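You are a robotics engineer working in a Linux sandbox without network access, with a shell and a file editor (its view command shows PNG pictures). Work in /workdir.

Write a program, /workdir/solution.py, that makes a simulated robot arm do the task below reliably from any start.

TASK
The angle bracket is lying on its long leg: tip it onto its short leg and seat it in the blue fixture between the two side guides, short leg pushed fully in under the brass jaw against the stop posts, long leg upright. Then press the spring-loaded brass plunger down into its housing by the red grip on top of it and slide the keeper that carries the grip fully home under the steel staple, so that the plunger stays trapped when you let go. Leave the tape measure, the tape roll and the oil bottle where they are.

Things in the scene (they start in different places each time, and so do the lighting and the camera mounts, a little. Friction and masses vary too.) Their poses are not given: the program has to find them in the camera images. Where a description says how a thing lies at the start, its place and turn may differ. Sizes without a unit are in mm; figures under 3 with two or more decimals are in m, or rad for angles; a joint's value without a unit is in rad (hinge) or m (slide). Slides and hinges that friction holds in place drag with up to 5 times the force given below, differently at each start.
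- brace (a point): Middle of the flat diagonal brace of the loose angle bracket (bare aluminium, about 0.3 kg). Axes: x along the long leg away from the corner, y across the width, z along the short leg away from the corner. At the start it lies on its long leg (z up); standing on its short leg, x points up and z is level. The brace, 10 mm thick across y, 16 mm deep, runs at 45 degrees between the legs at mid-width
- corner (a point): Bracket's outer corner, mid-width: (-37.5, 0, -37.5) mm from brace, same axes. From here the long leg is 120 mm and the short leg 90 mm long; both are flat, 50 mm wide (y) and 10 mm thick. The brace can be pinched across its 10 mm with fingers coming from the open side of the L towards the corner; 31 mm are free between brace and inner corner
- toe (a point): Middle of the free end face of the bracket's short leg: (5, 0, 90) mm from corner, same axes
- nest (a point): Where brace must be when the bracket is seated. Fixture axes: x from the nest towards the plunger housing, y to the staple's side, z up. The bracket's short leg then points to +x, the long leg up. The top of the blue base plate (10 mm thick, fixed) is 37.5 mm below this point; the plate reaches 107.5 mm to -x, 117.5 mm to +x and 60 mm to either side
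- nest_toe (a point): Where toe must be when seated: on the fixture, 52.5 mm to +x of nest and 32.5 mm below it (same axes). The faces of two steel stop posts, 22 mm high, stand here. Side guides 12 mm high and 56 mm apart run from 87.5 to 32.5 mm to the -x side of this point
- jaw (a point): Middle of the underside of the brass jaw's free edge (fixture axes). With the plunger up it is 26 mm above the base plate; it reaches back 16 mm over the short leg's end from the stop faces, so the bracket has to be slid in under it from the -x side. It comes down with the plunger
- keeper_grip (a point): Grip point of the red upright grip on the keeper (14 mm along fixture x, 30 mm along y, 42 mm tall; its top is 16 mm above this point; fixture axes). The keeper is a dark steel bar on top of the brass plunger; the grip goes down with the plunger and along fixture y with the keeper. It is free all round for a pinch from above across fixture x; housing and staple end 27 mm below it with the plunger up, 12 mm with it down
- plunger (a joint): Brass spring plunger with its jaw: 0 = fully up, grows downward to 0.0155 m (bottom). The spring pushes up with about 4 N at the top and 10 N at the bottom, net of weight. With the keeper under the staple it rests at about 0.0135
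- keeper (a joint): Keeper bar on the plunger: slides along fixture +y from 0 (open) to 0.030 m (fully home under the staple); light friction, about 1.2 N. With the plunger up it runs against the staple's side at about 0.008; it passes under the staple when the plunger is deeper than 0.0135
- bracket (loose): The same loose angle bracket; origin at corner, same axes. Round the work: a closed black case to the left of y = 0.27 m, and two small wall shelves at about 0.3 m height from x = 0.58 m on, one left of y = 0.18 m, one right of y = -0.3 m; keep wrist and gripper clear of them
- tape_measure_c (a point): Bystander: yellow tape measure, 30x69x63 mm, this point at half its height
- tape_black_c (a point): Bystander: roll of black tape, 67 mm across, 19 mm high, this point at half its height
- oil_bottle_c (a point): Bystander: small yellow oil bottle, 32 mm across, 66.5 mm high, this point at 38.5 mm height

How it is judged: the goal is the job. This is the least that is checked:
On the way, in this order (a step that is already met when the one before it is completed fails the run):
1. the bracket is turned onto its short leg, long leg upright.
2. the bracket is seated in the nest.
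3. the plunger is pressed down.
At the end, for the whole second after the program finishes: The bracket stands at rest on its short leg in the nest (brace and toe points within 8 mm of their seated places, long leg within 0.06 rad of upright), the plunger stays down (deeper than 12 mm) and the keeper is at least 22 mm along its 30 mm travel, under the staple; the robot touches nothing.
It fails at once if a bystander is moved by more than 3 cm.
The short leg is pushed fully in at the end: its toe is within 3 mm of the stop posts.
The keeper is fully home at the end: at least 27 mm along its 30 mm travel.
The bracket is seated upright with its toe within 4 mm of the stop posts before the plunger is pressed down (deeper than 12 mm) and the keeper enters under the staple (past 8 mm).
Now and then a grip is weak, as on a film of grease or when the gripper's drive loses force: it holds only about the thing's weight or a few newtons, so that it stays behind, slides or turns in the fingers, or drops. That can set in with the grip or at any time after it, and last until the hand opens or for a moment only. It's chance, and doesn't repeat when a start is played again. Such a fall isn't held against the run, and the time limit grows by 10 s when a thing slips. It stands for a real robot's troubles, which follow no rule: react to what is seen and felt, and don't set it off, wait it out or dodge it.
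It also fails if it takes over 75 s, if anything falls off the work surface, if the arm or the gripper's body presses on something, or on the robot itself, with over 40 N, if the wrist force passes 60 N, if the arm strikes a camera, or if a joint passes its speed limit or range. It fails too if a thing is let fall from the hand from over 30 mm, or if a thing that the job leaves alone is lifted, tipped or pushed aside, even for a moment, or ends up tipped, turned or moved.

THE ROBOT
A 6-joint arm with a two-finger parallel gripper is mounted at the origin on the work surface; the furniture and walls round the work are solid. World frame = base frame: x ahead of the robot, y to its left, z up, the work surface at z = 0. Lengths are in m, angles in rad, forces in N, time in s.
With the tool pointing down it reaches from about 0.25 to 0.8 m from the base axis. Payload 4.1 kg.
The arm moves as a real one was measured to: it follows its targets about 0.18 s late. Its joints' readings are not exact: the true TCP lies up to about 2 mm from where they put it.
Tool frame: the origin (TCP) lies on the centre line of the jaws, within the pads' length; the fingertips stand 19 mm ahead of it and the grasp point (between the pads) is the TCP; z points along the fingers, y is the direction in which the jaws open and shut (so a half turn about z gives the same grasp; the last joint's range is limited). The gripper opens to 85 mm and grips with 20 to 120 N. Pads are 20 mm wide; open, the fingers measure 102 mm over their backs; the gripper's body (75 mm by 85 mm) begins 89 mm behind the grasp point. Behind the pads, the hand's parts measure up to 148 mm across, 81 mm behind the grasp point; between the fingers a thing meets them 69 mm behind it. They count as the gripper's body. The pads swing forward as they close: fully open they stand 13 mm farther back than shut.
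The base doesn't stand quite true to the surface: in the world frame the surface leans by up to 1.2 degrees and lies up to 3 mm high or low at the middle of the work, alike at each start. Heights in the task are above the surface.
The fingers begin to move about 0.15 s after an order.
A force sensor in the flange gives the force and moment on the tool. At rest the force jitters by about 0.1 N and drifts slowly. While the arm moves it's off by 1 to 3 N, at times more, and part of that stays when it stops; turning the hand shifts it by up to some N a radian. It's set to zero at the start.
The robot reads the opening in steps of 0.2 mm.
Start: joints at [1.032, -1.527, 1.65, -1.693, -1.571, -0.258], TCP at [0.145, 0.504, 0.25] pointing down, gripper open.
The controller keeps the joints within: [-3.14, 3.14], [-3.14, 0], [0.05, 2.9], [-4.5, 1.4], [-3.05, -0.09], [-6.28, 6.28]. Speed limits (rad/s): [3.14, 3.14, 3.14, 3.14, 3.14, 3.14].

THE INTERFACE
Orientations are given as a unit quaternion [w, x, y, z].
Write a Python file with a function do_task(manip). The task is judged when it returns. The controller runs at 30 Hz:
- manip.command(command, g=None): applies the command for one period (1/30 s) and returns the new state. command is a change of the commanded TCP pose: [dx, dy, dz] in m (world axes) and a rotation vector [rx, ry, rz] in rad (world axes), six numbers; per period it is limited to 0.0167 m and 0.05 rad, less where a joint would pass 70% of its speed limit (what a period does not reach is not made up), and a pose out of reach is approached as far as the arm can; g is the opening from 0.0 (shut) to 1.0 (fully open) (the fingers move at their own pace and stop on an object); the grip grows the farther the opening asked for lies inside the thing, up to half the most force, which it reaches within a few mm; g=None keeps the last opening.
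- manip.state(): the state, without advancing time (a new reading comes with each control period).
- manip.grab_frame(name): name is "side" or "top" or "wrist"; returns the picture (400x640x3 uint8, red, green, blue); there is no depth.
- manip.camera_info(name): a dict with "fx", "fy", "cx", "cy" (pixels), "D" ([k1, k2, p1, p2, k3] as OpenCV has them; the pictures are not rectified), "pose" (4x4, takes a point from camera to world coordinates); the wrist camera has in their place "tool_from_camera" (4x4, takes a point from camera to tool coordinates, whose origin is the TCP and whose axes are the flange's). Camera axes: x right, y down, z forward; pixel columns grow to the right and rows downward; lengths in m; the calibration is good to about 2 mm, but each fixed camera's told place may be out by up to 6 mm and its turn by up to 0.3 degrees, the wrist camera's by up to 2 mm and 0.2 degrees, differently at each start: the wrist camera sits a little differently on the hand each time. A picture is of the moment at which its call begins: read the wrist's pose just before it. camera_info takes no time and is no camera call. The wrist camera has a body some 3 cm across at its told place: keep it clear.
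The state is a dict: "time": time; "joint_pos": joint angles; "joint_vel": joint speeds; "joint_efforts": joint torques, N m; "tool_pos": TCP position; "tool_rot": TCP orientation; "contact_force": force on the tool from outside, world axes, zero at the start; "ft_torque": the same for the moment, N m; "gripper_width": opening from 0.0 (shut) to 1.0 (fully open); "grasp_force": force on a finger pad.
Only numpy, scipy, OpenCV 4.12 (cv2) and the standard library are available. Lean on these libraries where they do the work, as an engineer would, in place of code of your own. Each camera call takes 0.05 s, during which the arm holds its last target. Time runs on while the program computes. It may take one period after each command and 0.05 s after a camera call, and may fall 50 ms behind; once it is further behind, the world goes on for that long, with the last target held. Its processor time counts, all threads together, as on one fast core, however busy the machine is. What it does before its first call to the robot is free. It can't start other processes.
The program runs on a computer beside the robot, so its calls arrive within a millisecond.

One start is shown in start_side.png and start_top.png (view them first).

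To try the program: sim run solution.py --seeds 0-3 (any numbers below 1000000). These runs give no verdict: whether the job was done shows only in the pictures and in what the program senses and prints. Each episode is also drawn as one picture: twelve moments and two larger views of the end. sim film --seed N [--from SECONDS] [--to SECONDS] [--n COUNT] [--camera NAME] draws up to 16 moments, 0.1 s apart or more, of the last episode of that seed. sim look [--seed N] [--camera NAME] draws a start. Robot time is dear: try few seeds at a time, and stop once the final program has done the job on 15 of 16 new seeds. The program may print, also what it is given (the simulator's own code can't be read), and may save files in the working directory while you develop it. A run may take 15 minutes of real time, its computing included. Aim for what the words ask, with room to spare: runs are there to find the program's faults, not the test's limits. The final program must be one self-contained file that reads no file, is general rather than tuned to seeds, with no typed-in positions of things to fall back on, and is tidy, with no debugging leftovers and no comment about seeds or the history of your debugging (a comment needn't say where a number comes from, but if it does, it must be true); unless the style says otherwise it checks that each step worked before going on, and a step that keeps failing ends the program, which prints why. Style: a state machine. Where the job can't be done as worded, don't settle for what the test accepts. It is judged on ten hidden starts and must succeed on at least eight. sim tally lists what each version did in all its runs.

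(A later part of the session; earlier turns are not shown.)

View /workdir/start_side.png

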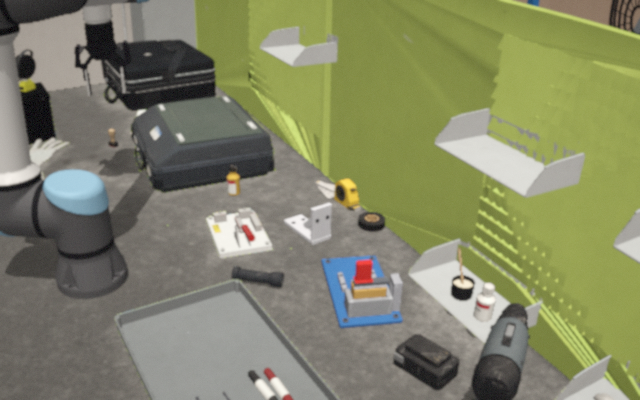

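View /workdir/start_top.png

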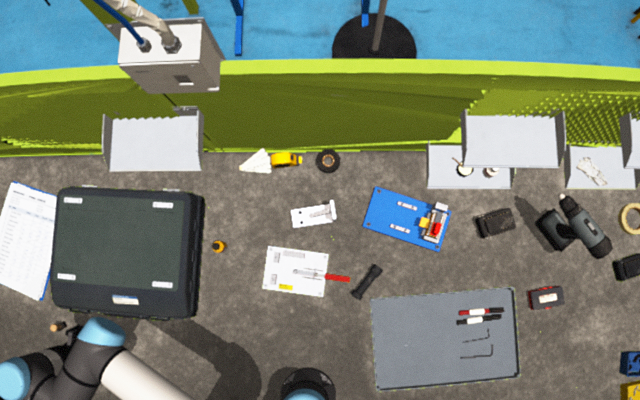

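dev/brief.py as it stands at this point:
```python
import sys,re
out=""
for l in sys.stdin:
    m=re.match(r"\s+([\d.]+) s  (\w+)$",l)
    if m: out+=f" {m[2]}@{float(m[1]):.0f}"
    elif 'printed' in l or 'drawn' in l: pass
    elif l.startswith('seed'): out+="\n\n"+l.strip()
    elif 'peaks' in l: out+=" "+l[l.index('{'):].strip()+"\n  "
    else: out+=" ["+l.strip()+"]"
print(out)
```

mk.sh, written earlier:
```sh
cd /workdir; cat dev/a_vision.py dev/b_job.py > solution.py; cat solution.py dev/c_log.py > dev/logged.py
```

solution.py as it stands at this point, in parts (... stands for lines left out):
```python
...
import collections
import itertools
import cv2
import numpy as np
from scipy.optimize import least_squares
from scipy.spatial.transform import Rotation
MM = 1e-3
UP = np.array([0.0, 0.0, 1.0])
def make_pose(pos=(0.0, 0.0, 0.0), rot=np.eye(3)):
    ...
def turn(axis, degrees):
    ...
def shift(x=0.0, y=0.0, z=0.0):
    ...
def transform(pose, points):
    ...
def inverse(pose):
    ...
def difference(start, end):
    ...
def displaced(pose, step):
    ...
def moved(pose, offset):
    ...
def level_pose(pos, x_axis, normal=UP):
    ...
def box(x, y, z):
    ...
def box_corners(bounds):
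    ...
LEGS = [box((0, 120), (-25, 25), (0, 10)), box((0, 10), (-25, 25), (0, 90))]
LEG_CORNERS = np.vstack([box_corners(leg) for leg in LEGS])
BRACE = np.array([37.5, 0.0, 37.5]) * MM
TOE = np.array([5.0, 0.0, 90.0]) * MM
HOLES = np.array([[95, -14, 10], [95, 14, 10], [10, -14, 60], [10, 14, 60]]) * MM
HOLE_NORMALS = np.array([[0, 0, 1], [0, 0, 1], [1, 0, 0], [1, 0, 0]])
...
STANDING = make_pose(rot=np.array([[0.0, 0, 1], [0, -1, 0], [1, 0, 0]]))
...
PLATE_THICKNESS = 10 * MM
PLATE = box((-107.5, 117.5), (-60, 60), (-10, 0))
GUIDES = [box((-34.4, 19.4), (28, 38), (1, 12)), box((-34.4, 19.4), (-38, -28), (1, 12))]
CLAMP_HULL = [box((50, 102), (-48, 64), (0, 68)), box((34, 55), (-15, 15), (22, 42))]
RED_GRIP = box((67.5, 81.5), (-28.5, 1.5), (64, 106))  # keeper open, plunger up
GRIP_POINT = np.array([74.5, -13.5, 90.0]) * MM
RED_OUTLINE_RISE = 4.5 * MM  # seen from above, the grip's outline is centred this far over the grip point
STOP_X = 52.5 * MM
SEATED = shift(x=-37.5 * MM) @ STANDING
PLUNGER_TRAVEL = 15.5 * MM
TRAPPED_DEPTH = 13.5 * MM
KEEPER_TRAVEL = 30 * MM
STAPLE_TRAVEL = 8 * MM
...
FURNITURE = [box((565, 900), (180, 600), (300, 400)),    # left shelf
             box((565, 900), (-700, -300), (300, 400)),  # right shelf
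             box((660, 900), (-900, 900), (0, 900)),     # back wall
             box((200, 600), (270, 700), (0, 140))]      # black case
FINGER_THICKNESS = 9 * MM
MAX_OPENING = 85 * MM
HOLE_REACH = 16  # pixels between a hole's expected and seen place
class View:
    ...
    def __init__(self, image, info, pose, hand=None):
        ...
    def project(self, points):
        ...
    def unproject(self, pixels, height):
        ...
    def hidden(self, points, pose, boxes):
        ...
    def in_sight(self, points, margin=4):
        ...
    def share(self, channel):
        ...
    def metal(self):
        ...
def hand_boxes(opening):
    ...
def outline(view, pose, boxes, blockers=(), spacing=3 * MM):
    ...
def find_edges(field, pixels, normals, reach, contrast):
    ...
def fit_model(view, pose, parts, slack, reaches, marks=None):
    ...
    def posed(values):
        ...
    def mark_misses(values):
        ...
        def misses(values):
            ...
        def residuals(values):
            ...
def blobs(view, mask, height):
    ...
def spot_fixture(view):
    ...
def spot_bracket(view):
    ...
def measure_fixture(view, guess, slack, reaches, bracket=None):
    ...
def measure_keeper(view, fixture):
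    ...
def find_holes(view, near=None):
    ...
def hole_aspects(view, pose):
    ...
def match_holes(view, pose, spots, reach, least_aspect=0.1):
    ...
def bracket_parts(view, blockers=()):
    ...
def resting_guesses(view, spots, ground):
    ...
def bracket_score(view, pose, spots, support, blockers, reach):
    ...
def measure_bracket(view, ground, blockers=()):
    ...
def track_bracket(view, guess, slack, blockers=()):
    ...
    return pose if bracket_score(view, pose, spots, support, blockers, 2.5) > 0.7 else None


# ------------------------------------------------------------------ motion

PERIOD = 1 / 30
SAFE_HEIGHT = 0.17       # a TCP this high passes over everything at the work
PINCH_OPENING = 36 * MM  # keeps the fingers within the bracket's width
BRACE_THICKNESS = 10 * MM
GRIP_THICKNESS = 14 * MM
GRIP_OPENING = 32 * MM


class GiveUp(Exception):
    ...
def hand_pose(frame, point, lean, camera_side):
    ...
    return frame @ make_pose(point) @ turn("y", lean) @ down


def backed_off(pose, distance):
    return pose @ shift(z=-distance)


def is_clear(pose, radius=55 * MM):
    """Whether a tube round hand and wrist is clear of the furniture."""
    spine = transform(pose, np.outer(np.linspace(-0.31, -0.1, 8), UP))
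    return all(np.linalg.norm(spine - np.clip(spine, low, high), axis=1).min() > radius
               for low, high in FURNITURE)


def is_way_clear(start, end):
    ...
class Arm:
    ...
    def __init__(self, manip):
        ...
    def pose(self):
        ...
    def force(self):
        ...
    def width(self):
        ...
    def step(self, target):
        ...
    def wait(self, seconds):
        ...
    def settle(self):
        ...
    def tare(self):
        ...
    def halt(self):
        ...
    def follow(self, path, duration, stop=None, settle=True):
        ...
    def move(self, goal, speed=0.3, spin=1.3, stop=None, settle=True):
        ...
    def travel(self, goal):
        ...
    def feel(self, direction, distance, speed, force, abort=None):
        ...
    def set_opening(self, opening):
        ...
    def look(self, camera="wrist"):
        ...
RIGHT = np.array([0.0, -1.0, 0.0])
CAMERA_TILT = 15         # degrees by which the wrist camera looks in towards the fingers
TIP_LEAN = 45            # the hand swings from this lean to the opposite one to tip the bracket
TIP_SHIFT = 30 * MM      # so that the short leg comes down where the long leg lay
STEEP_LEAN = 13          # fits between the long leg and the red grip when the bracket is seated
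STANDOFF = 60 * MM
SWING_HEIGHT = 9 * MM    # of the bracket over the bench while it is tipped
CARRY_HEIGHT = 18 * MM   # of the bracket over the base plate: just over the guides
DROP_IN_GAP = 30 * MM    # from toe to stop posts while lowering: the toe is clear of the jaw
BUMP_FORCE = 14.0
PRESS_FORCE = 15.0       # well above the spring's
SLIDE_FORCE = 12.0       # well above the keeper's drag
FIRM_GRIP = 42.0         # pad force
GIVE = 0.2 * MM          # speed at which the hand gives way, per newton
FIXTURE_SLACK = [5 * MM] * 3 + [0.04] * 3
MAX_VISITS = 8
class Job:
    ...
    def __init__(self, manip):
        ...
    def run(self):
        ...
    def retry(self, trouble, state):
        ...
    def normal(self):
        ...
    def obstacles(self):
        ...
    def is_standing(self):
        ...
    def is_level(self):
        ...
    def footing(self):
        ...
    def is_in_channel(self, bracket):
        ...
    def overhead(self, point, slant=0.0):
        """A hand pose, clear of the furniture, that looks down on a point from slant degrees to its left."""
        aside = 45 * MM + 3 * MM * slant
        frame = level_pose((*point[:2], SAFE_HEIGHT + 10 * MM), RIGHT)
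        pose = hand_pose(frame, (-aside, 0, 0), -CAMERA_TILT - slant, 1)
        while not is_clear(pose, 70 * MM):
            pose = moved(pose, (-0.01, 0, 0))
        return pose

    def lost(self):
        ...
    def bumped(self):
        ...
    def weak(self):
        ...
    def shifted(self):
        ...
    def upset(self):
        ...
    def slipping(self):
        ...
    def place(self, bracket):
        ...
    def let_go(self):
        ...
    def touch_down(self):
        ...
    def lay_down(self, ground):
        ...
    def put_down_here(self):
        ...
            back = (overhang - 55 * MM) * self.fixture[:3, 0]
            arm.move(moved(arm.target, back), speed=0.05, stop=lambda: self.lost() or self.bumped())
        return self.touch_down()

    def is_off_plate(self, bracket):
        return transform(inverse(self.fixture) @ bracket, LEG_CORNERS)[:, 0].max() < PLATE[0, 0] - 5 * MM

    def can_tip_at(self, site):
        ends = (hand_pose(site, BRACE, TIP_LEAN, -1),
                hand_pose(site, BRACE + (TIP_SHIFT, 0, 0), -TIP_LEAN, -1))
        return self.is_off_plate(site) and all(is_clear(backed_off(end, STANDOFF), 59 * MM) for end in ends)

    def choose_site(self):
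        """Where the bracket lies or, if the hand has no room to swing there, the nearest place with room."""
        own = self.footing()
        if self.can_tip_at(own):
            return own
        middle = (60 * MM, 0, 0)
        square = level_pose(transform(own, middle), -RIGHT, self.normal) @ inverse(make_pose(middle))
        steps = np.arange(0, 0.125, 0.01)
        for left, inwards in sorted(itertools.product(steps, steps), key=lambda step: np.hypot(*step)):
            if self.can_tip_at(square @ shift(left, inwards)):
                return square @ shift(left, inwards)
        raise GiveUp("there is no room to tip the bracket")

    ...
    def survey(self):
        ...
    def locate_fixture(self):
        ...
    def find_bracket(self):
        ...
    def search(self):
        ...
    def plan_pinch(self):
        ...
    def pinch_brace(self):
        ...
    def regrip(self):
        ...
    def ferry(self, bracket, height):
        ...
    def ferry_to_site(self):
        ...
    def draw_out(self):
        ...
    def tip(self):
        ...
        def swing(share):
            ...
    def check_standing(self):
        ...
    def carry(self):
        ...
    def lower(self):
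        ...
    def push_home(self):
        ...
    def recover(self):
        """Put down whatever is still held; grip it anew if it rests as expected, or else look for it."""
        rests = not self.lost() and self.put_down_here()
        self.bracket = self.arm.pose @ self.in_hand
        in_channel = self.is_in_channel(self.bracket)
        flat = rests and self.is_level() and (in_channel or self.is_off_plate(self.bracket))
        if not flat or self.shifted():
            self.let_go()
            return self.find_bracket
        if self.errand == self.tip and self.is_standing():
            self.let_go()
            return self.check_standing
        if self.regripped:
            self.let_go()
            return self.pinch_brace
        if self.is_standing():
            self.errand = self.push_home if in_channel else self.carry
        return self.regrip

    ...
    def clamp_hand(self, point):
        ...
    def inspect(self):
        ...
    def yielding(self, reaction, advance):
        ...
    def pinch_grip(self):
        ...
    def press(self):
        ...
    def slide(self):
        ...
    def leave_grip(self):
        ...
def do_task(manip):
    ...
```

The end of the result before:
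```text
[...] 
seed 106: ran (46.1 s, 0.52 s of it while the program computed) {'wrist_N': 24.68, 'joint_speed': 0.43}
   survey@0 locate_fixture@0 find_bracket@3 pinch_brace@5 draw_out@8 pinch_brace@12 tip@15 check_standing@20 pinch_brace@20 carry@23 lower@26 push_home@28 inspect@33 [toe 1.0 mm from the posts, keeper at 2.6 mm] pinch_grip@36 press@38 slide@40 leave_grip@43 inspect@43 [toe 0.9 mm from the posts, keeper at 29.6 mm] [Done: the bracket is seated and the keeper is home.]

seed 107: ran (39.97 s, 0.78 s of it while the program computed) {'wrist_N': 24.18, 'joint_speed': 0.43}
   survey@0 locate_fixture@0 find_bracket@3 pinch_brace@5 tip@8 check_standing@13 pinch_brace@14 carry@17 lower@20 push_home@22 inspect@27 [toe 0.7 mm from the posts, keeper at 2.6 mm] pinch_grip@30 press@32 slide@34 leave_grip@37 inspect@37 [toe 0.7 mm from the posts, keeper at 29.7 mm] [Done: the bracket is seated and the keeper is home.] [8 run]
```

```bash
cd /workdir; sim run solution.py --seeds 108-115 | python3 dev/brief.py; python3 - <<'E'
import cv2,glob,os,numpy as np
ims=[]
for s in range(100,116):
    f=max(glob.glob(f'/workdir/pics/film_*_{s}.png'),key=os.path.getmtime); a=cv2.imread(f)
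    im=np.hstack([a[770:1000,200:530],cv2.resize(a[820:1010,780:1050],(330,230))]).copy(); cv2.putText(im,str(s),(4,20),0,.7,(0,255,255),2); ims.append(im)
ims+= [ims[0]*0]*2
cv2.imwrite('/workdir/m.png',np.vstack([np.hstack(ims[i:i+3]) for i in range(0,18,3)]))
E
```

View /workdir/m.png

```text


seed 108: ran (49.18 s, 1.45 s of it while the program computed) {'wrist_N': 23.84, 'joint_speed': 0.43}
   survey@0 locate_fixture@0 find_bracket@4 pinch_brace@6 tip@9 check_standing@14 pinch_brace@14 carry@17 [the bracket slipped or caught on the way] recover@18 find_bracket@20 pinch_brace@22 carry@25 lower@29 push_home@31 inspect@36 [toe 0.7 mm from the posts, keeper at 2.9 mm] pinch_grip@38 press@41 slide@43 leave_grip@46 inspect@46 [toe 0.6 mm from the posts, keeper at 29.6 mm] [Done: the bracket is seated and the keeper is home.]

seed 109: ran (45.93 s, 0.88 s of it while the program computed) {'wrist_N': 24.34, 'joint_speed': 0.42}
   survey@0 locate_fixture@0 find_bracket@3 pinch_brace@5 draw_out@8 pinch_brace@12 tip@15 check_standing@20 pinch_brace@20 carry@23 lower@26 push_home@28 inspect@33 [toe 0.4 mm from the posts, keeper at -0.4 mm] pinch_grip@35 press@38 slide@40 leave_grip@43 inspect@43 [toe 0.4 mm from the posts, keeper at 29.7 mm] [Done: the bracket is seated and the keeper is home.]

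seed 110: ran (46.58 s, 0.9 s of it while the program computed) {'wrist_N': 23.58, 'joint_speed': 0.43}
   survey@0 locate_fixture@0 find_bracket@4 pinch_brace@5 draw_out@8 pinch_brace@12 tip@15 check_standing@20 pinch_brace@20 carry@23 lower@27 push_home@28 inspect@33 [toe 0.8 mm from the posts, keeper at 4.6 mm] pinch_grip@36 press@39 slide@41 leave_grip@43 inspect@44 [toe 0.8 mm from the posts, keeper at 30.1 mm] [Done: the bracket is seated and the keeper is home.]

seed 111: ran (41.27 s, 0.7 s of it while the program computed) {'wrist_N': 22.73, 'joint_speed': 0.43}
   survey@0 locate_fixture@0 find_bracket@3 pinch_brace@5 tip@8 check_standing@15 pinch_brace@15 carry@18 lower@21 push_home@23 inspect@28 [toe 0.8 mm from the posts, keeper at 3.9 mm] pinch_grip@31 press@34 slide@36 leave_grip@38 inspect@38 [toe 0.8 mm from the posts, keeper at 29.7 mm] [Done: the bracket is seated and the keeper is home.]

seed 112: ran (45.88 s, 0.41 s of it while the program computed) {'wrist_N': 24.31, 'joint_speed': 0.42}
   survey@0 locate_fixture@0 find_bracket@3 pinch_brace@5 draw_out@8 pinch_brace@12 tip@15 check_standing@20 pinch_brace@20 carry@23 lower@27 push_home@28 inspect@33 [toe 0.5 mm from the posts, keeper at 4.9 mm] pinch_grip@36 press@38 slide@40 leave_grip@43 inspect@43 [toe 0.5 mm from the posts, keeper at 29.5 mm] [Done: the bracket is seated and the keeper is home.]

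seed 113: ran (41.25 s, 0.85 s of it while the program computed) {'wrist_N': 23.0, 'joint_speed': 0.43}
   survey@0 locate_fixture@0 find_bracket@4 pinch_brace@5 tip@9 check_standing@14 pinch_brace@14 carry@18 lower@21 push_home@23 inspect@28 [toe 0.1 mm from the posts, keeper at 0.9 mm] pinch_grip@30 press@33 slide@36 leave_grip@38 inspect@38 [toe 0.2 mm from the posts, keeper at 29.6 mm] [Done: the bracket is seated and the keeper is home.]

seed 114: ran (50.68 s, 0.6 s of it while the program computed) {'wrist_N': 11.06, 'joint_speed': 0.29}
   survey@0 locate_fixture@0 find_bracket@3 pinch_brace@5 draw_out@8 pinch_brace@11 draw_out@14 pinch_brace@17 draw_out@19 pinch_brace@22 draw_out@25 pinch_brace@28 draw_out@30 pinch_brace@33 draw_out@35 pinch_brace@38 draw_out@41 pinch_brace@44 draw_out@46 [Stopped: step 'pinch_brace' keeps failing; last trouble: none]

seed 115: ran (53.8 s, 1.07 s of it while the program computed) {'wrist_N': 27.82, 'joint_speed': 0.43}
   survey@0 locate_fixture@0 find_bracket@3 pinch_brace@5 draw_out@8 pinch_brace@12 tip@15 check_standing@20 pinch_brace@21 carry@24 [the bracket slipped or caught on the way] recover@24 find_bracket@26 pinch_brace@28 carry@31 lower@34 push_home@36 inspect@41 [toe 0.8 mm from the posts, keeper at 0.3 mm] pinch_grip@43 press@46 slide@48 leave_grip@51 inspect@51 [toe 0.9 mm from the posts, keeper at 29.9 mm] [Done: the bracket is seated and the keeper is home.] [8 run]
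```

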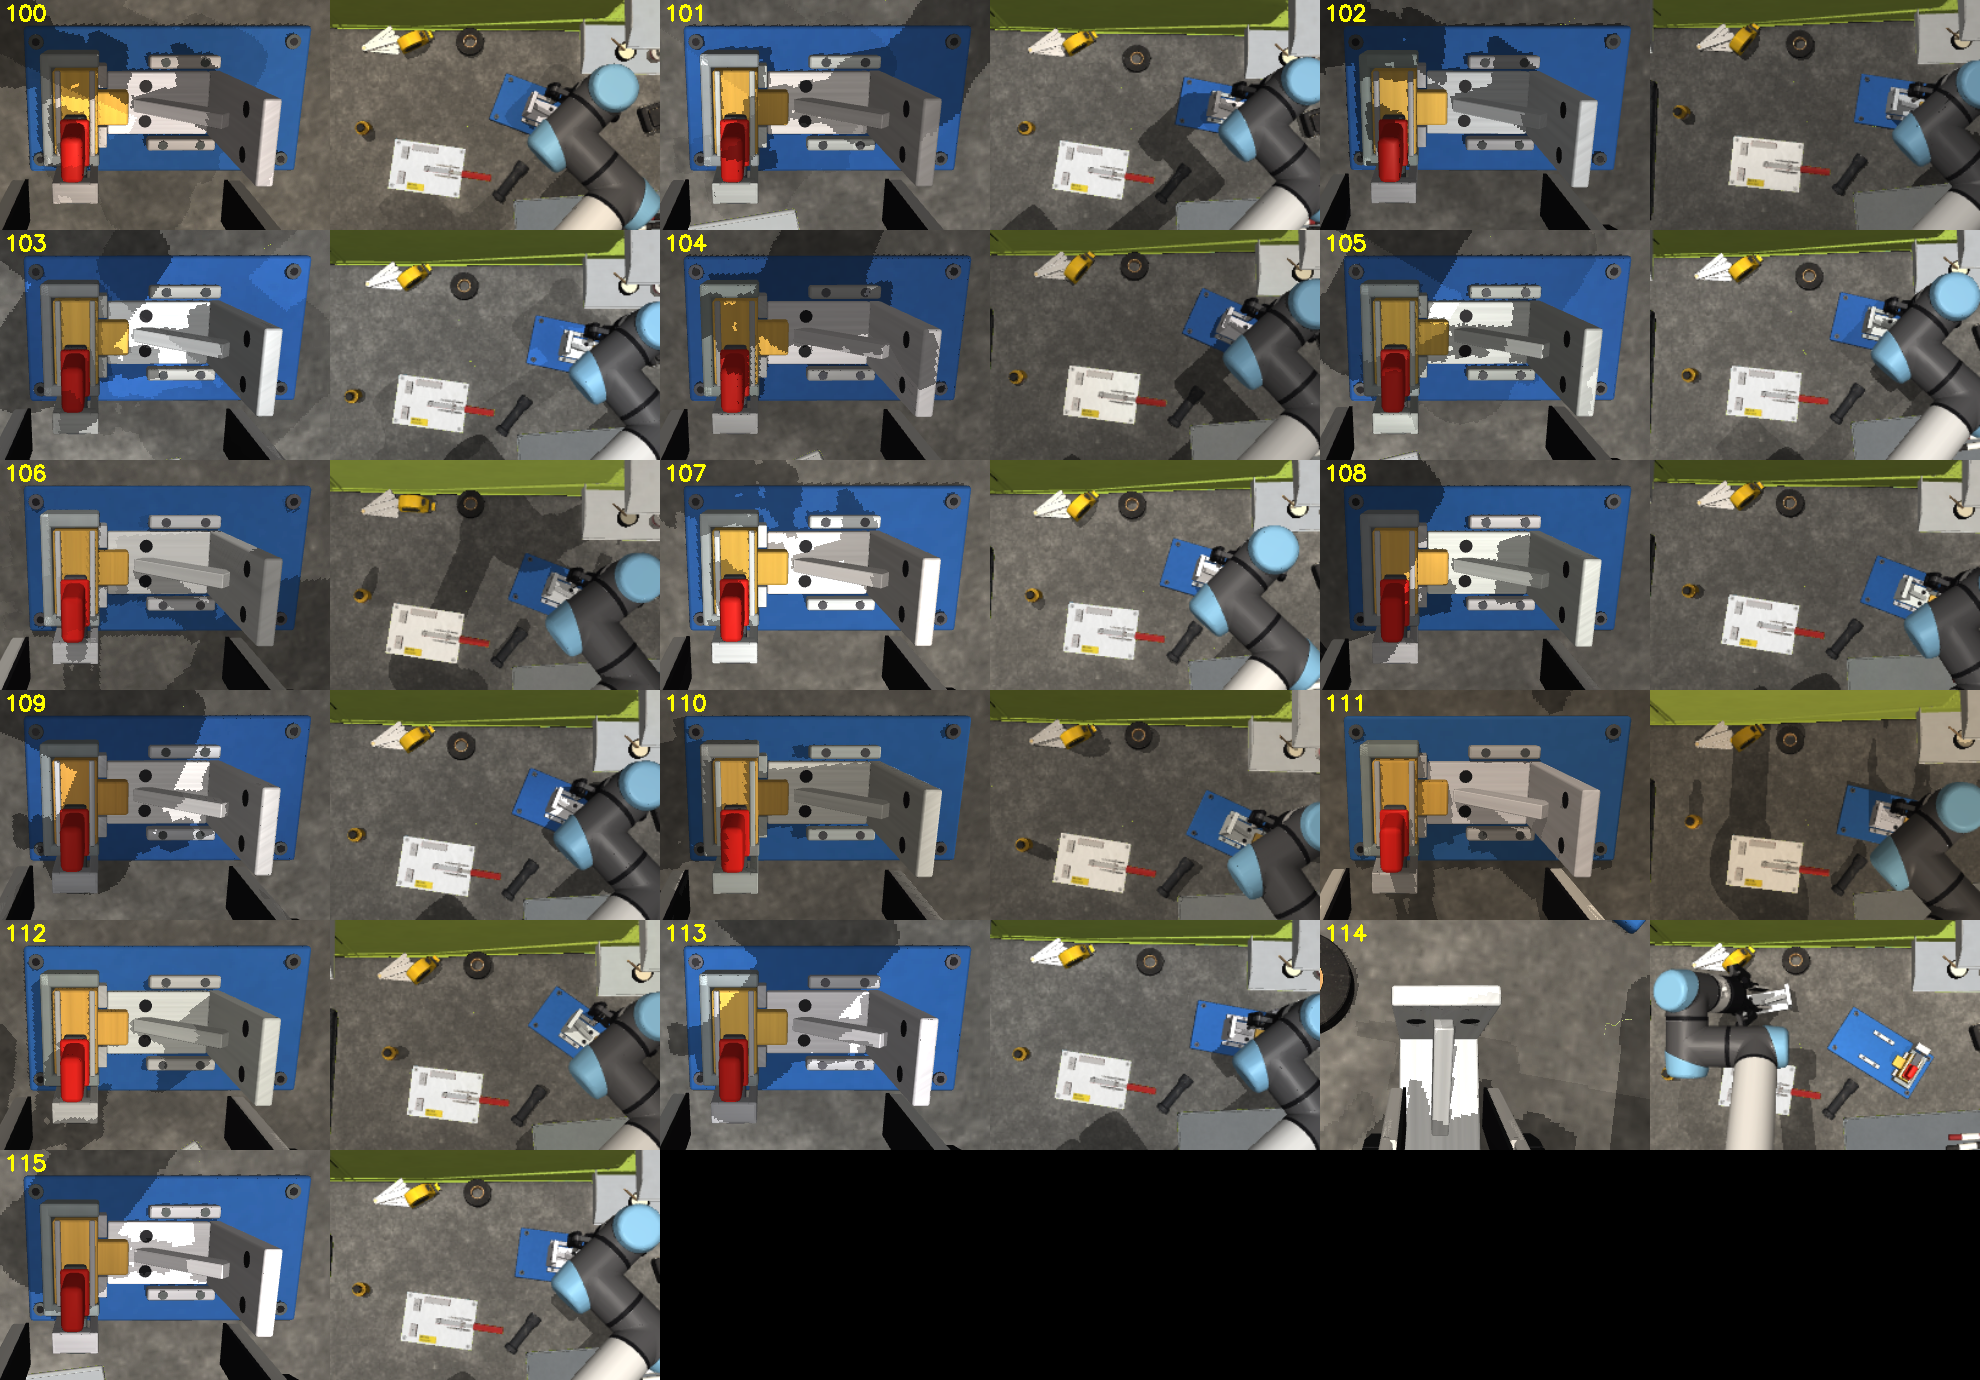

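```bash
cd /workdir; cp solution.py dev/v1.py; python3 - <<'E'
s=open('dev/b_job.py').read()
def rep(a,b):
    global s
    assert a in s,a
    s=s.replace(a,b)
a=s.index("    def can_tip_at"); b=s.index("    def choose_site")
s=s[:a]+'''    def can_tip_at(self, site):
        """Whether the hand has room, and some to spare, to come in, swing and leave at any lean."""
        if not self.is_off_plate(site):
            return False
        for lean, distance in itertools.product(np.linspace(TIP_LEAN, -TIP_LEAN, 10), (STANDOFF, 0.0)):
            hand = hand_pose(site, BRACE + (TIP_SHIFT * (lean < 0), 0, 0), lean, -1)
            if not is_clear(backed_off(hand, distance), WRIST_ROOM + 5 * MM):
                return False
        return True

'''+s[b:]
rep("radius=55 * MM","radius=WRIST_ROOM")
rep("is_clear(pose, 70 * MM)","is_clear(pose, WRIST_ROOM + 15 * MM)")
rep("PINCH_OPENING = 36","WRIST_ROOM = 55 * MM     # kept free round the hand's axis\nPINCH_OPENING = 36")
rep('''        if not flat or self.shifted():
''','''        if not flat:
''')
rep('''        if self.regripped:
''','''        if self.regripped or self.shifted():
''')
open('dev/b_job.py','w').write(s)
E
sh dev/mk.sh; cat > dev/plan.py <<'E'
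import sys,time,types,collections; sys.path.insert(0,'.')
from solution import *
rng=np.random.default_rng(0); C=collections.Counter(); n=np.array([-.009,-.019,1]); n/=np.linalg.norm(n); W=[]
def d(a): return np.array([np.cos(np.radians(a)),np.sin(np.radians(a)),0])
for k in range(1200):
    j=Job.__new__(Job); j.arm=types.SimpleNamespace()
    j.fixture=level_pose((rng.uniform(.42,.5),rng.uniform(-.31,-.19),.003),d(rng.uniform(-126,-92)),n)
    c=np.array([rng.uniform(.45,.57),rng.uniform(-.085,.065),-.005]); j.bracket=level_pose(c,d(rng.uniform(66,114)),n)@shift(x=-.055)
    if c[1]-j.fixture[1,3]<.19: continue
    j.arm.target=j.overhead(c); t=time.process_time(); j.site=j.choose_site(); t=time.process_time()-t; seq=[]
    W.append([t,*(transform(j.site,(.055,0,0))-c)[:2],transform(j.site,LEG_CORNERS)[:,0].min(),transform(j.site,LEG_CORNERS)[:,1].max()])
    for it in range(4):
        lean,side,e=j.plan_pinch(); seq.append(lean)
        if e==j.tip: break
        j.bracket=j.site@shift(*rng.uniform(-.003,.003,3))@turn('z',rng.uniform(-.4,.4)); j.arm.target=backed_off(hand_pose(j.site,BRACE,lean,-1),STANDOFF)
    C[tuple(seq)]+=1
print(C); W=np.array(W); print(W.min(0).round(3),W.max(0).round(3))
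E
python3 dev/plan.py
```

```text
Counter({(45,): 423, (25, 45): 310, (5, 45): 229})
[ 0.001 -0.072 -0.     0.405 -0.019] [0.016 0.002 0.02  0.494 0.134]
```

```bash
cd /workdir; sim run solution.py --seeds 114 | python3 dev/brief.py; sim run solution.py --seeds 200-207 | python3 dev/brief.py
```

```text


seed 114: ran (45.94 s, 0.41 s of it while the program computed) {'wrist_N': 24.16, 'joint_speed': 0.43}
   survey@0 locate_fixture@0 find_bracket@3 pinch_brace@5 draw_out@8 pinch_brace@12 tip@14 check_standing@20 pinch_brace@20 carry@23 lower@26 push_home@28 inspect@33 [toe 0.7 mm from the posts, keeper at 2.0 mm] pinch_grip@36 press@38 slide@40 leave_grip@43 inspect@43 [toe 0.4 mm from the posts, keeper at 29.3 mm] [Done: the bracket is seated and the keeper is home.] [1 run]


seed 200: ran (40.83 s, 0.83 s of it while the program computed) {'wrist_N': 21.87, 'joint_speed': 0.44}
   survey@0 locate_fixture@0 find_bracket@4 pinch_brace@5 tip@8 check_standing@15 pinch_brace@15 carry@18 lower@21 push_home@23 inspect@28 [toe 0.7 mm from the posts, keeper at 3.1 mm] pinch_grip@30 press@33 slide@35 leave_grip@38 inspect@38 [toe 0.8 mm from the posts, keeper at 29.7 mm] [Done: the bracket is seated and the keeper is home.]

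seed 201: ran (40.7 s, 1.3 s of it while the program computed) {'wrist_N': 23.29, 'joint_speed': 0.42}
   survey@0 locate_fixture@0 find_bracket@3 pinch_brace@5 tip@8 check_standing@14 pinch_brace@14 carry@17 lower@20 push_home@22 inspect@27 [toe 0.7 mm from the posts, keeper at 1.6 mm] pinch_grip@30 press@33 slide@35 leave_grip@38 inspect@38 [toe 0.7 mm from the posts, keeper at 29.8 mm] [Done: the bracket is seated and the keeper is home.]

seed 202: ran (46.81 s, 1.43 s of it while the program computed) {'wrist_N': 24.02, 'joint_speed': 0.42}
   survey@0 locate_fixture@0 find_bracket@4 pinch_brace@5 draw_out@9 pinch_brace@12 tip@16 check_standing@21 pinch_brace@21 carry@24 lower@27 push_home@29 inspect@34 [toe 0.6 mm from the posts, keeper at 0.9 mm] pinch_grip@36 press@39 slide@41 leave_grip@44 inspect@44 [toe 0.6 mm from the posts, keeper at 30.0 mm] [Done: the bracket is seated and the keeper is home.]

seed 203: ran (40.04 s, 1.21 s of it while the program computed) {'wrist_N': 23.91, 'joint_speed': 0.42}
   survey@0 locate_fixture@0 find_bracket@3 pinch_brace@5 tip@8 check_standing@13 pinch_brace@14 carry@17 lower@20 push_home@22 inspect@27 [toe 0.5 mm from the posts, keeper at 1.7 mm] pinch_grip@29 press@32 slide@35 leave_grip@37 inspect@37 [toe 0.5 mm from the posts, keeper at 29.4 mm] [Done: the bracket is seated and the keeper is home.]

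seed 204: ran (39.52 s, 0.38 s of it while the program computed) {'wrist_N': 23.16, 'joint_speed': 0.42}
   survey@0 locate_fixture@0 find_bracket@3 pinch_brace@5 tip@8 check_standing@13 pinch_brace@13 carry@16 lower@20 push_home@22 inspect@26 [toe 0.6 mm from the posts, keeper at 2.3 mm] pinch_grip@29 press@32 slide@34 leave_grip@36 inspect@37 [toe 0.6 mm from the posts, keeper at 29.5 mm] [Done: the bracket is seated and the keeper is home.]

seed 205: ran (40.06 s, 0.53 s of it while the program computed) {'wrist_N': 22.48, 'joint_speed': 0.43}
   survey@0 locate_fixture@0 find_bracket@3 pinch_brace@5 tip@8 check_standing@13 pinch_brace@14 carry@17 lower@20 push_home@22 inspect@27 [toe 0.6 mm from the posts, keeper at 2.5 mm] pinch_grip@29 press@32 slide@34 leave_grip@37 inspect@37 [toe 0.5 mm from the posts, keeper at 29.8 mm] [Done: the bracket is seated and the keeper is home.]

seed 206: ran (39.48 s, 0.47 s of it while the program computed) {'wrist_N': 22.08, 'joint_speed': 0.43}
   survey@0 locate_fixture@0 find_bracket@3 pinch_brace@4 tip@8 check_standing@13 pinch_brace@13 carry@16 lower@20 push_home@22 inspect@26 [toe 0.7 mm from the posts, keeper at 4.9 mm] pinch_grip@29 press@32 slide@34 leave_grip@36 inspect@37 [toe 0.4 mm from the posts, keeper at 30.0 mm] [Done: the bracket is seated and the keeper is home.]

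seed 207: ran (47.19 s, 0.46 s of it while the program computed) {'wrist_N': 23.2, 'joint_speed': 0.43}
   survey@0 locate_fixture@0 find_bracket@3 pinch_brace@5 draw_out@8 pinch_brace@12 tip@15 check_standing@20 pinch_brace@21 carry@24 lower@27 push_home@29 inspect@34 [toe 0.3 mm from the posts, keeper at 2.6 mm] pinch_grip@37 press@39 slide@42 leave_grip@44 inspect@44 [toe 0.4 mm from the posts, keeper at 29.4 mm] [Done: the bracket is seated and the keeper is home.] [8 run]
```

```bash
cd /workdir; sim run solution.py --seeds 208-215 | python3 dev/brief.py; python3 - <<'E'
import cv2,glob,os,numpy as np
ims=[]
for s in [114]+list(range(200,216)):
    f=max(glob.glob(f'/workdir/pics/film_*_{s}.png'),key=os.path.getmtime); a=cv2.imread(f)
    im=np.hstack([a[770:1000,200:530],cv2.resize(a[820:1010,780:1050],(330,230))]).copy(); cv2.putText(im,str(s),(4,20),0,.7,(0,255,255),2); ims.append(im)
ims+= [ims[0]*0]
cv2.imwrite('/workdir/m.png',np.vstack([np.hstack(ims[i:i+3]) for i in range(0,18,3)]))
E
sim tally solution.py | tail -20
```

View /workdir/m.png

```text


seed 208: ran (42.75 s, 0.65 s of it while the program computed) {'wrist_N': 22.31, 'joint_speed': 0.49}
   survey@0 locate_fixture@0 find_bracket@3 pinch_brace@5 tip@9 check_standing@15 pinch_brace@16 carry@19 lower@23 push_home@25 inspect@30 [toe 0.8 mm from the posts, keeper at 0.7 mm] pinch_grip@32 press@35 slide@37 leave_grip@40 inspect@40 [toe 0.7 mm from the posts, keeper at 29.9 mm] [Done: the bracket is seated and the keeper is home.]

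seed 209: ran (40.42 s, 0.95 s of it while the program computed) {'wrist_N': 23.75, 'joint_speed': 0.42}
   survey@0 locate_fixture@0 find_bracket@3 pinch_brace@5 tip@8 check_standing@14 pinch_brace@14 carry@17 lower@20 push_home@22 inspect@27 [toe 0.8 mm from the posts, keeper at 0.1 mm] pinch_grip@30 press@32 slide@35 leave_grip@37 inspect@38 [toe 0.8 mm from the posts, keeper at 29.6 mm] [Done: the bracket is seated and the keeper is home.]

seed 210: ran (42.35 s, 0.55 s of it while the program computed) {'wrist_N': 23.92, 'joint_speed': 0.42}
   survey@0 locate_fixture@0 find_bracket@3 pinch_brace@5 tip@8 [the bracket slipped or caught while being tipped] recover@9 regrip@10 tip@11 check_standing@16 pinch_brace@16 carry@19 lower@23 push_home@25 inspect@29 [toe 0.2 mm from the posts, keeper at 5.3 mm] pinch_grip@32 press@35 slide@37 leave_grip@39 inspect@40 [toe 0.4 mm from the posts, keeper at 30.4 mm] [Done: the bracket is seated and the keeper is home.]

seed 211: ran (39.78 s, 0.55 s of it while the program computed) {'wrist_N': 23.05, 'joint_speed': 0.43}
   survey@0 locate_fixture@0 find_bracket@3 pinch_brace@5 tip@8 check_standing@13 pinch_brace@14 carry@17 lower@20 push_home@22 inspect@27 [toe 0.6 mm from the posts, keeper at 2.3 mm] pinch_grip@29 press@32 slide@34 leave_grip@37 inspect@37 [toe 0.6 mm from the posts, keeper at 29.8 mm] [Done: the bracket is seated and the keeper is home.]

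seed 212: ran (49.62 s, 0.57 s of it while the program computed) {'wrist_N': 22.72, 'joint_speed': 0.42}
   survey@0 locate_fixture@0 find_bracket@3 pinch_brace@4 tip@8 check_standing@13 pinch_brace@13 carry@16 [the bracket slipped or caught on the way] recover@19 find_bracket@20 pinch_brace@22 push_home@25 [the bracket caught on its way in] recover@26 pinch_brace@29 push_home@31 inspect@37 [toe 1.4 mm from the posts, keeper at 2.0 mm] pinch_grip@39 press@42 slide@44 leave_grip@46 inspect@47 [toe 1.3 mm from the posts, keeper at 29.8 mm] [Done: the bracket is seated and the keeper is home.]

seed 213: ran (47.18 s, 0.45 s of it while the program computed) {'wrist_N': 22.43, 'joint_speed': 0.43}
   survey@0 locate_fixture@0 find_bracket@3 pinch_brace@5 draw_out@8 pinch_brace@12 tip@15 check_standing@20 pinch_brace@20 carry@24 lower@27 push_home@29 inspect@34 [toe 0.5 mm from the posts, keeper at 4.7 mm] pinch_grip@37 press@40 slide@42 leave_grip@44 inspect@44 [toe 0.3 mm from the posts, keeper at 30.0 mm] [Done: the bracket is seated and the keeper is home.]

seed 214: ran (47.52 s, 0.85 s of it while the program computed) {'wrist_N': 23.91, 'joint_speed': 0.43}
   survey@0 locate_fixture@0 find_bracket@3 pinch_brace@5 draw_out@9 pinch_brace@12 tip@16 check_standing@21 pinch_brace@21 carry@24 lower@28 push_home@30 inspect@34 [toe 0.2 mm from the posts, keeper at 2.7 mm] pinch_grip@37 press@40 slide@42 leave_grip@44 inspect@45 [toe 0.4 mm from the posts, keeper at 30.1 mm] [Done: the bracket is seated and the keeper is home.]

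seed 215: ran (42.06 s, 0.78 s of it while the program computed) {'wrist_N': 23.53, 'joint_speed': 0.52}
   survey@0 locate_fixture@0 find_bracket@3 pinch_brace@5 tip@9 check_standing@15 pinch_brace@16 carry@19 lower@22 push_home@24 inspect@29 [toe 0.3 mm from the posts, keeper at -0.2 mm] pinch_grip@32 press@34 slide@37 leave_grip@39 inspect@39 [toe 0.3 mm from the posts, keeper at 29.5 mm] [Done: the bracket is seated and the keeper is home.] [8 run]
versions 1-11: 48 runs
version 12, dev/st_edge.py: 1 runs, on seeds 12; peak wrist force 26 N, highest fall 5 mm, largest shift of a thing to be left alone 0 mm
version 13, dev/st_guide.py: 1 runs, on seeds 13; peak wrist force 24 N, highest fall 5 mm, largest shift of a thing to be left alone 0 mm
version 14, dev/st_slide.py: 1 runs, on seeds 14; peak wrist force 30 N, highest fall 0 mm, largest shift of a thing to be left alone 0 mm
version 15, dev/st.py: 1 runs, on seeds 15; peak wrist force 12 N, highest fall 10 mm, largest shift of a thing to be left alone 0 mm
version 16, dev/st.py: 1 runs, on seeds 16; peak wrist force 23 N, highest fall 1 mm, largest shift of a thing to be left alone 0 mm
version 17, dev/st.py: 1 runs, on seeds 17; peak wrist force 24 N, highest fall 1 mm, largest shift of a thing to be left alone 0 mm
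version 18, dev/st.py: 1 runs, on seeds 18; peak wrist force 28 N, highest fall 0 mm, largest shift of a thing to be left alone 0 mm
version 19, dev/st.py: 1 runs, on seeds 17; peak wrist force 24 N, highest fall 0 mm, largest shift of a thing to be left alone 0 mm
version 20, dev/st.py: 1 runs, on seeds 16; peak wrist force 23 N, highest fall 1 mm, largest shift of a thing to be left alone 0 mm
version 21, dev/logged.py: 4 runs, on seeds 19-22; peak wrist force 24 N, highest fall 0 mm, largest shift of a thing to be left alone 0 mm
version 22, solution.py: 16 runs, on seeds 100-115; peak wrist force 28 N, highest fall 0 mm, largest shift of a thing to be left alone 0 mm
version 23, solution.py as it stands: 17 runs, on seeds 114,200-215; peak wrist force 24 N, highest fall 3 mm, largest shift of a thing to be left alone 0 mm
```

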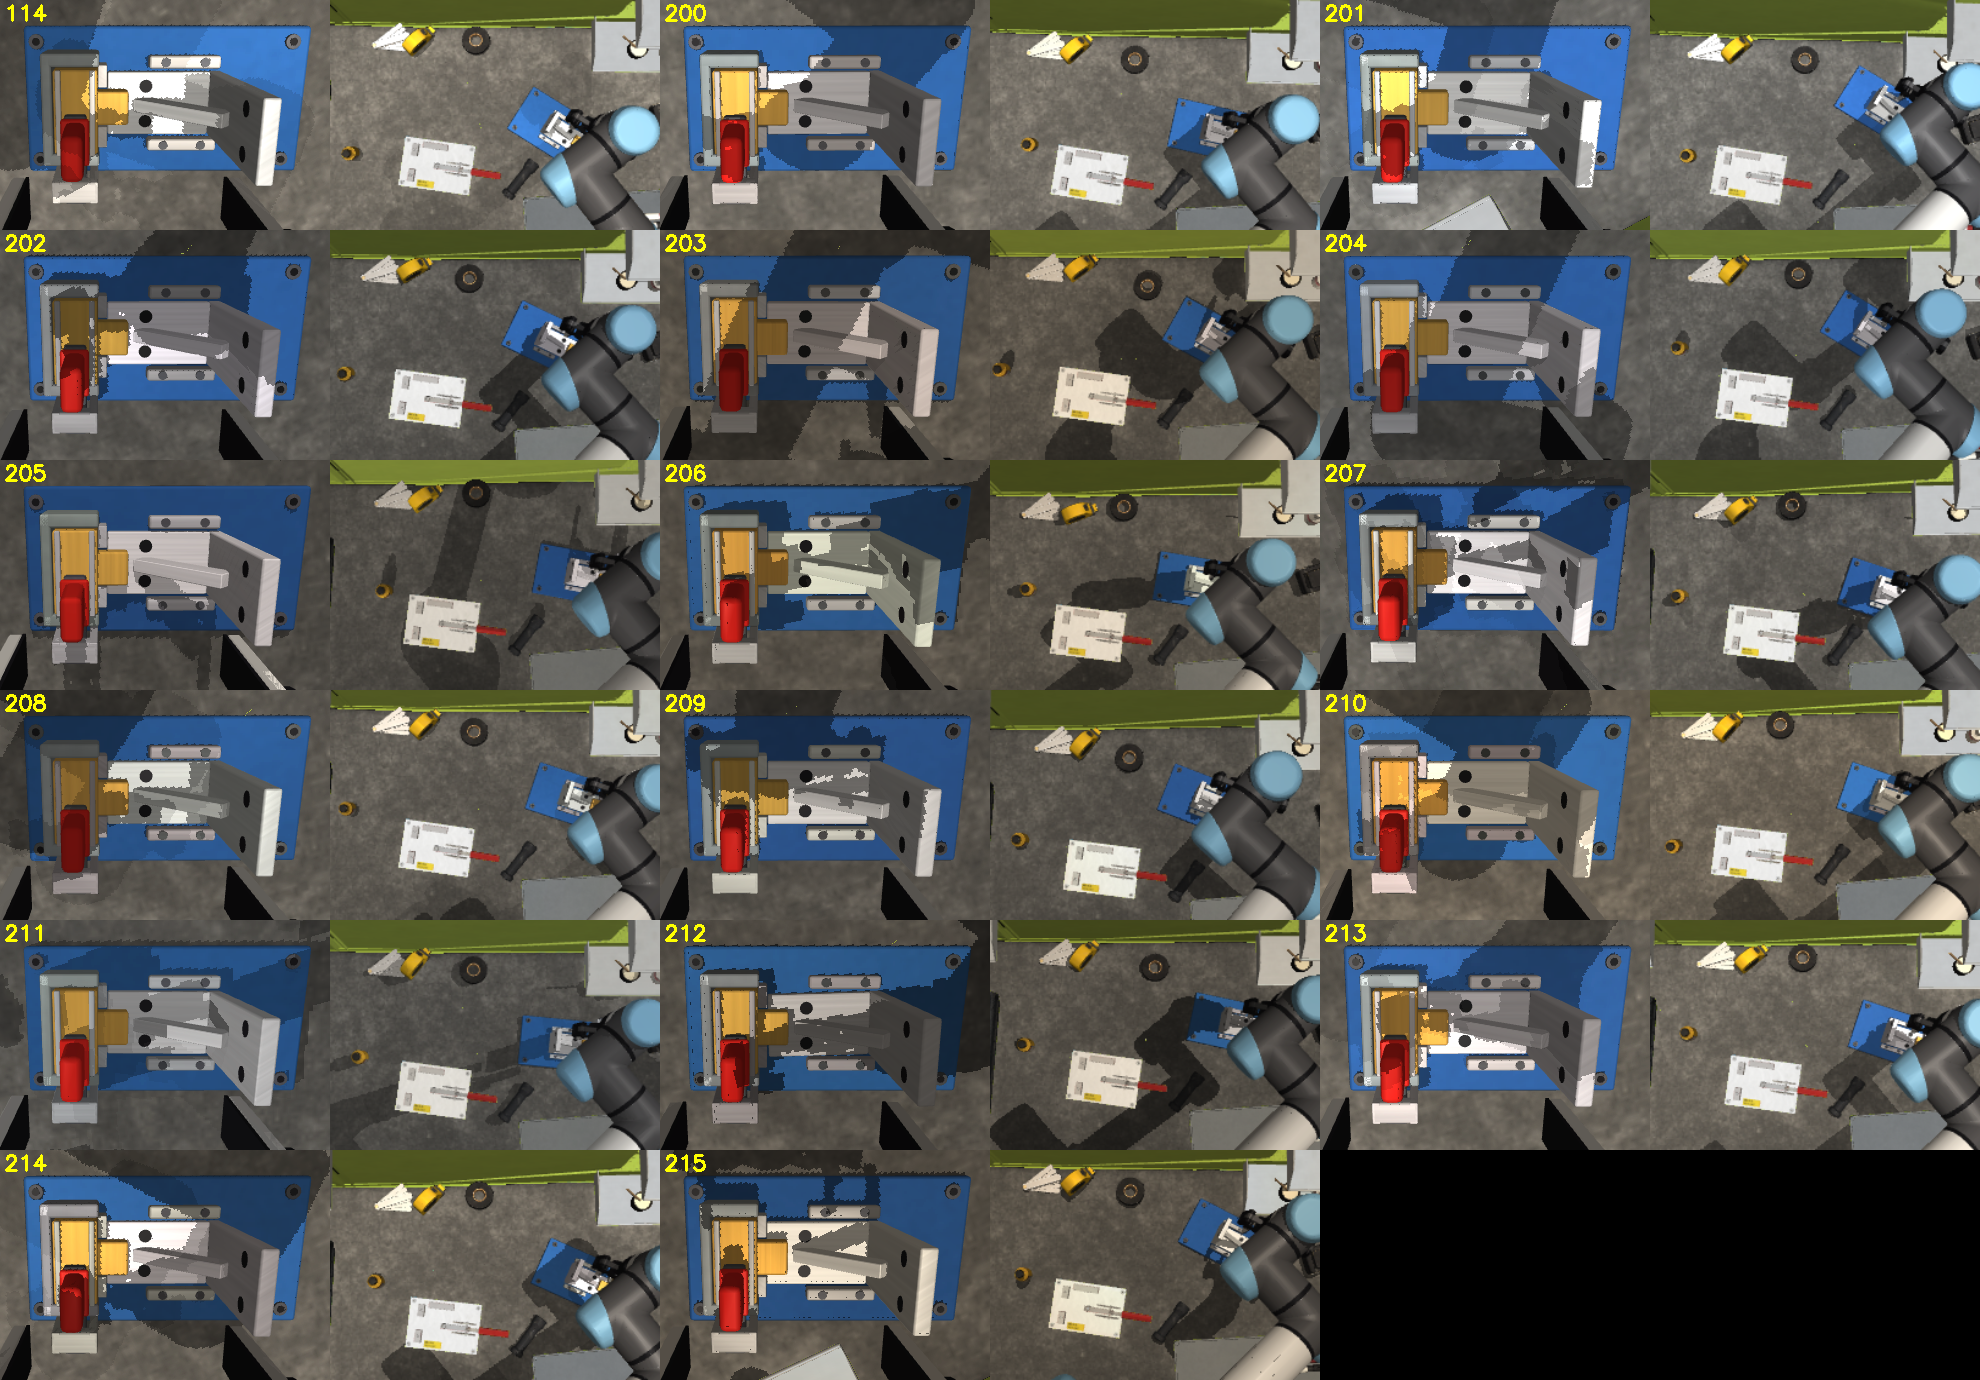

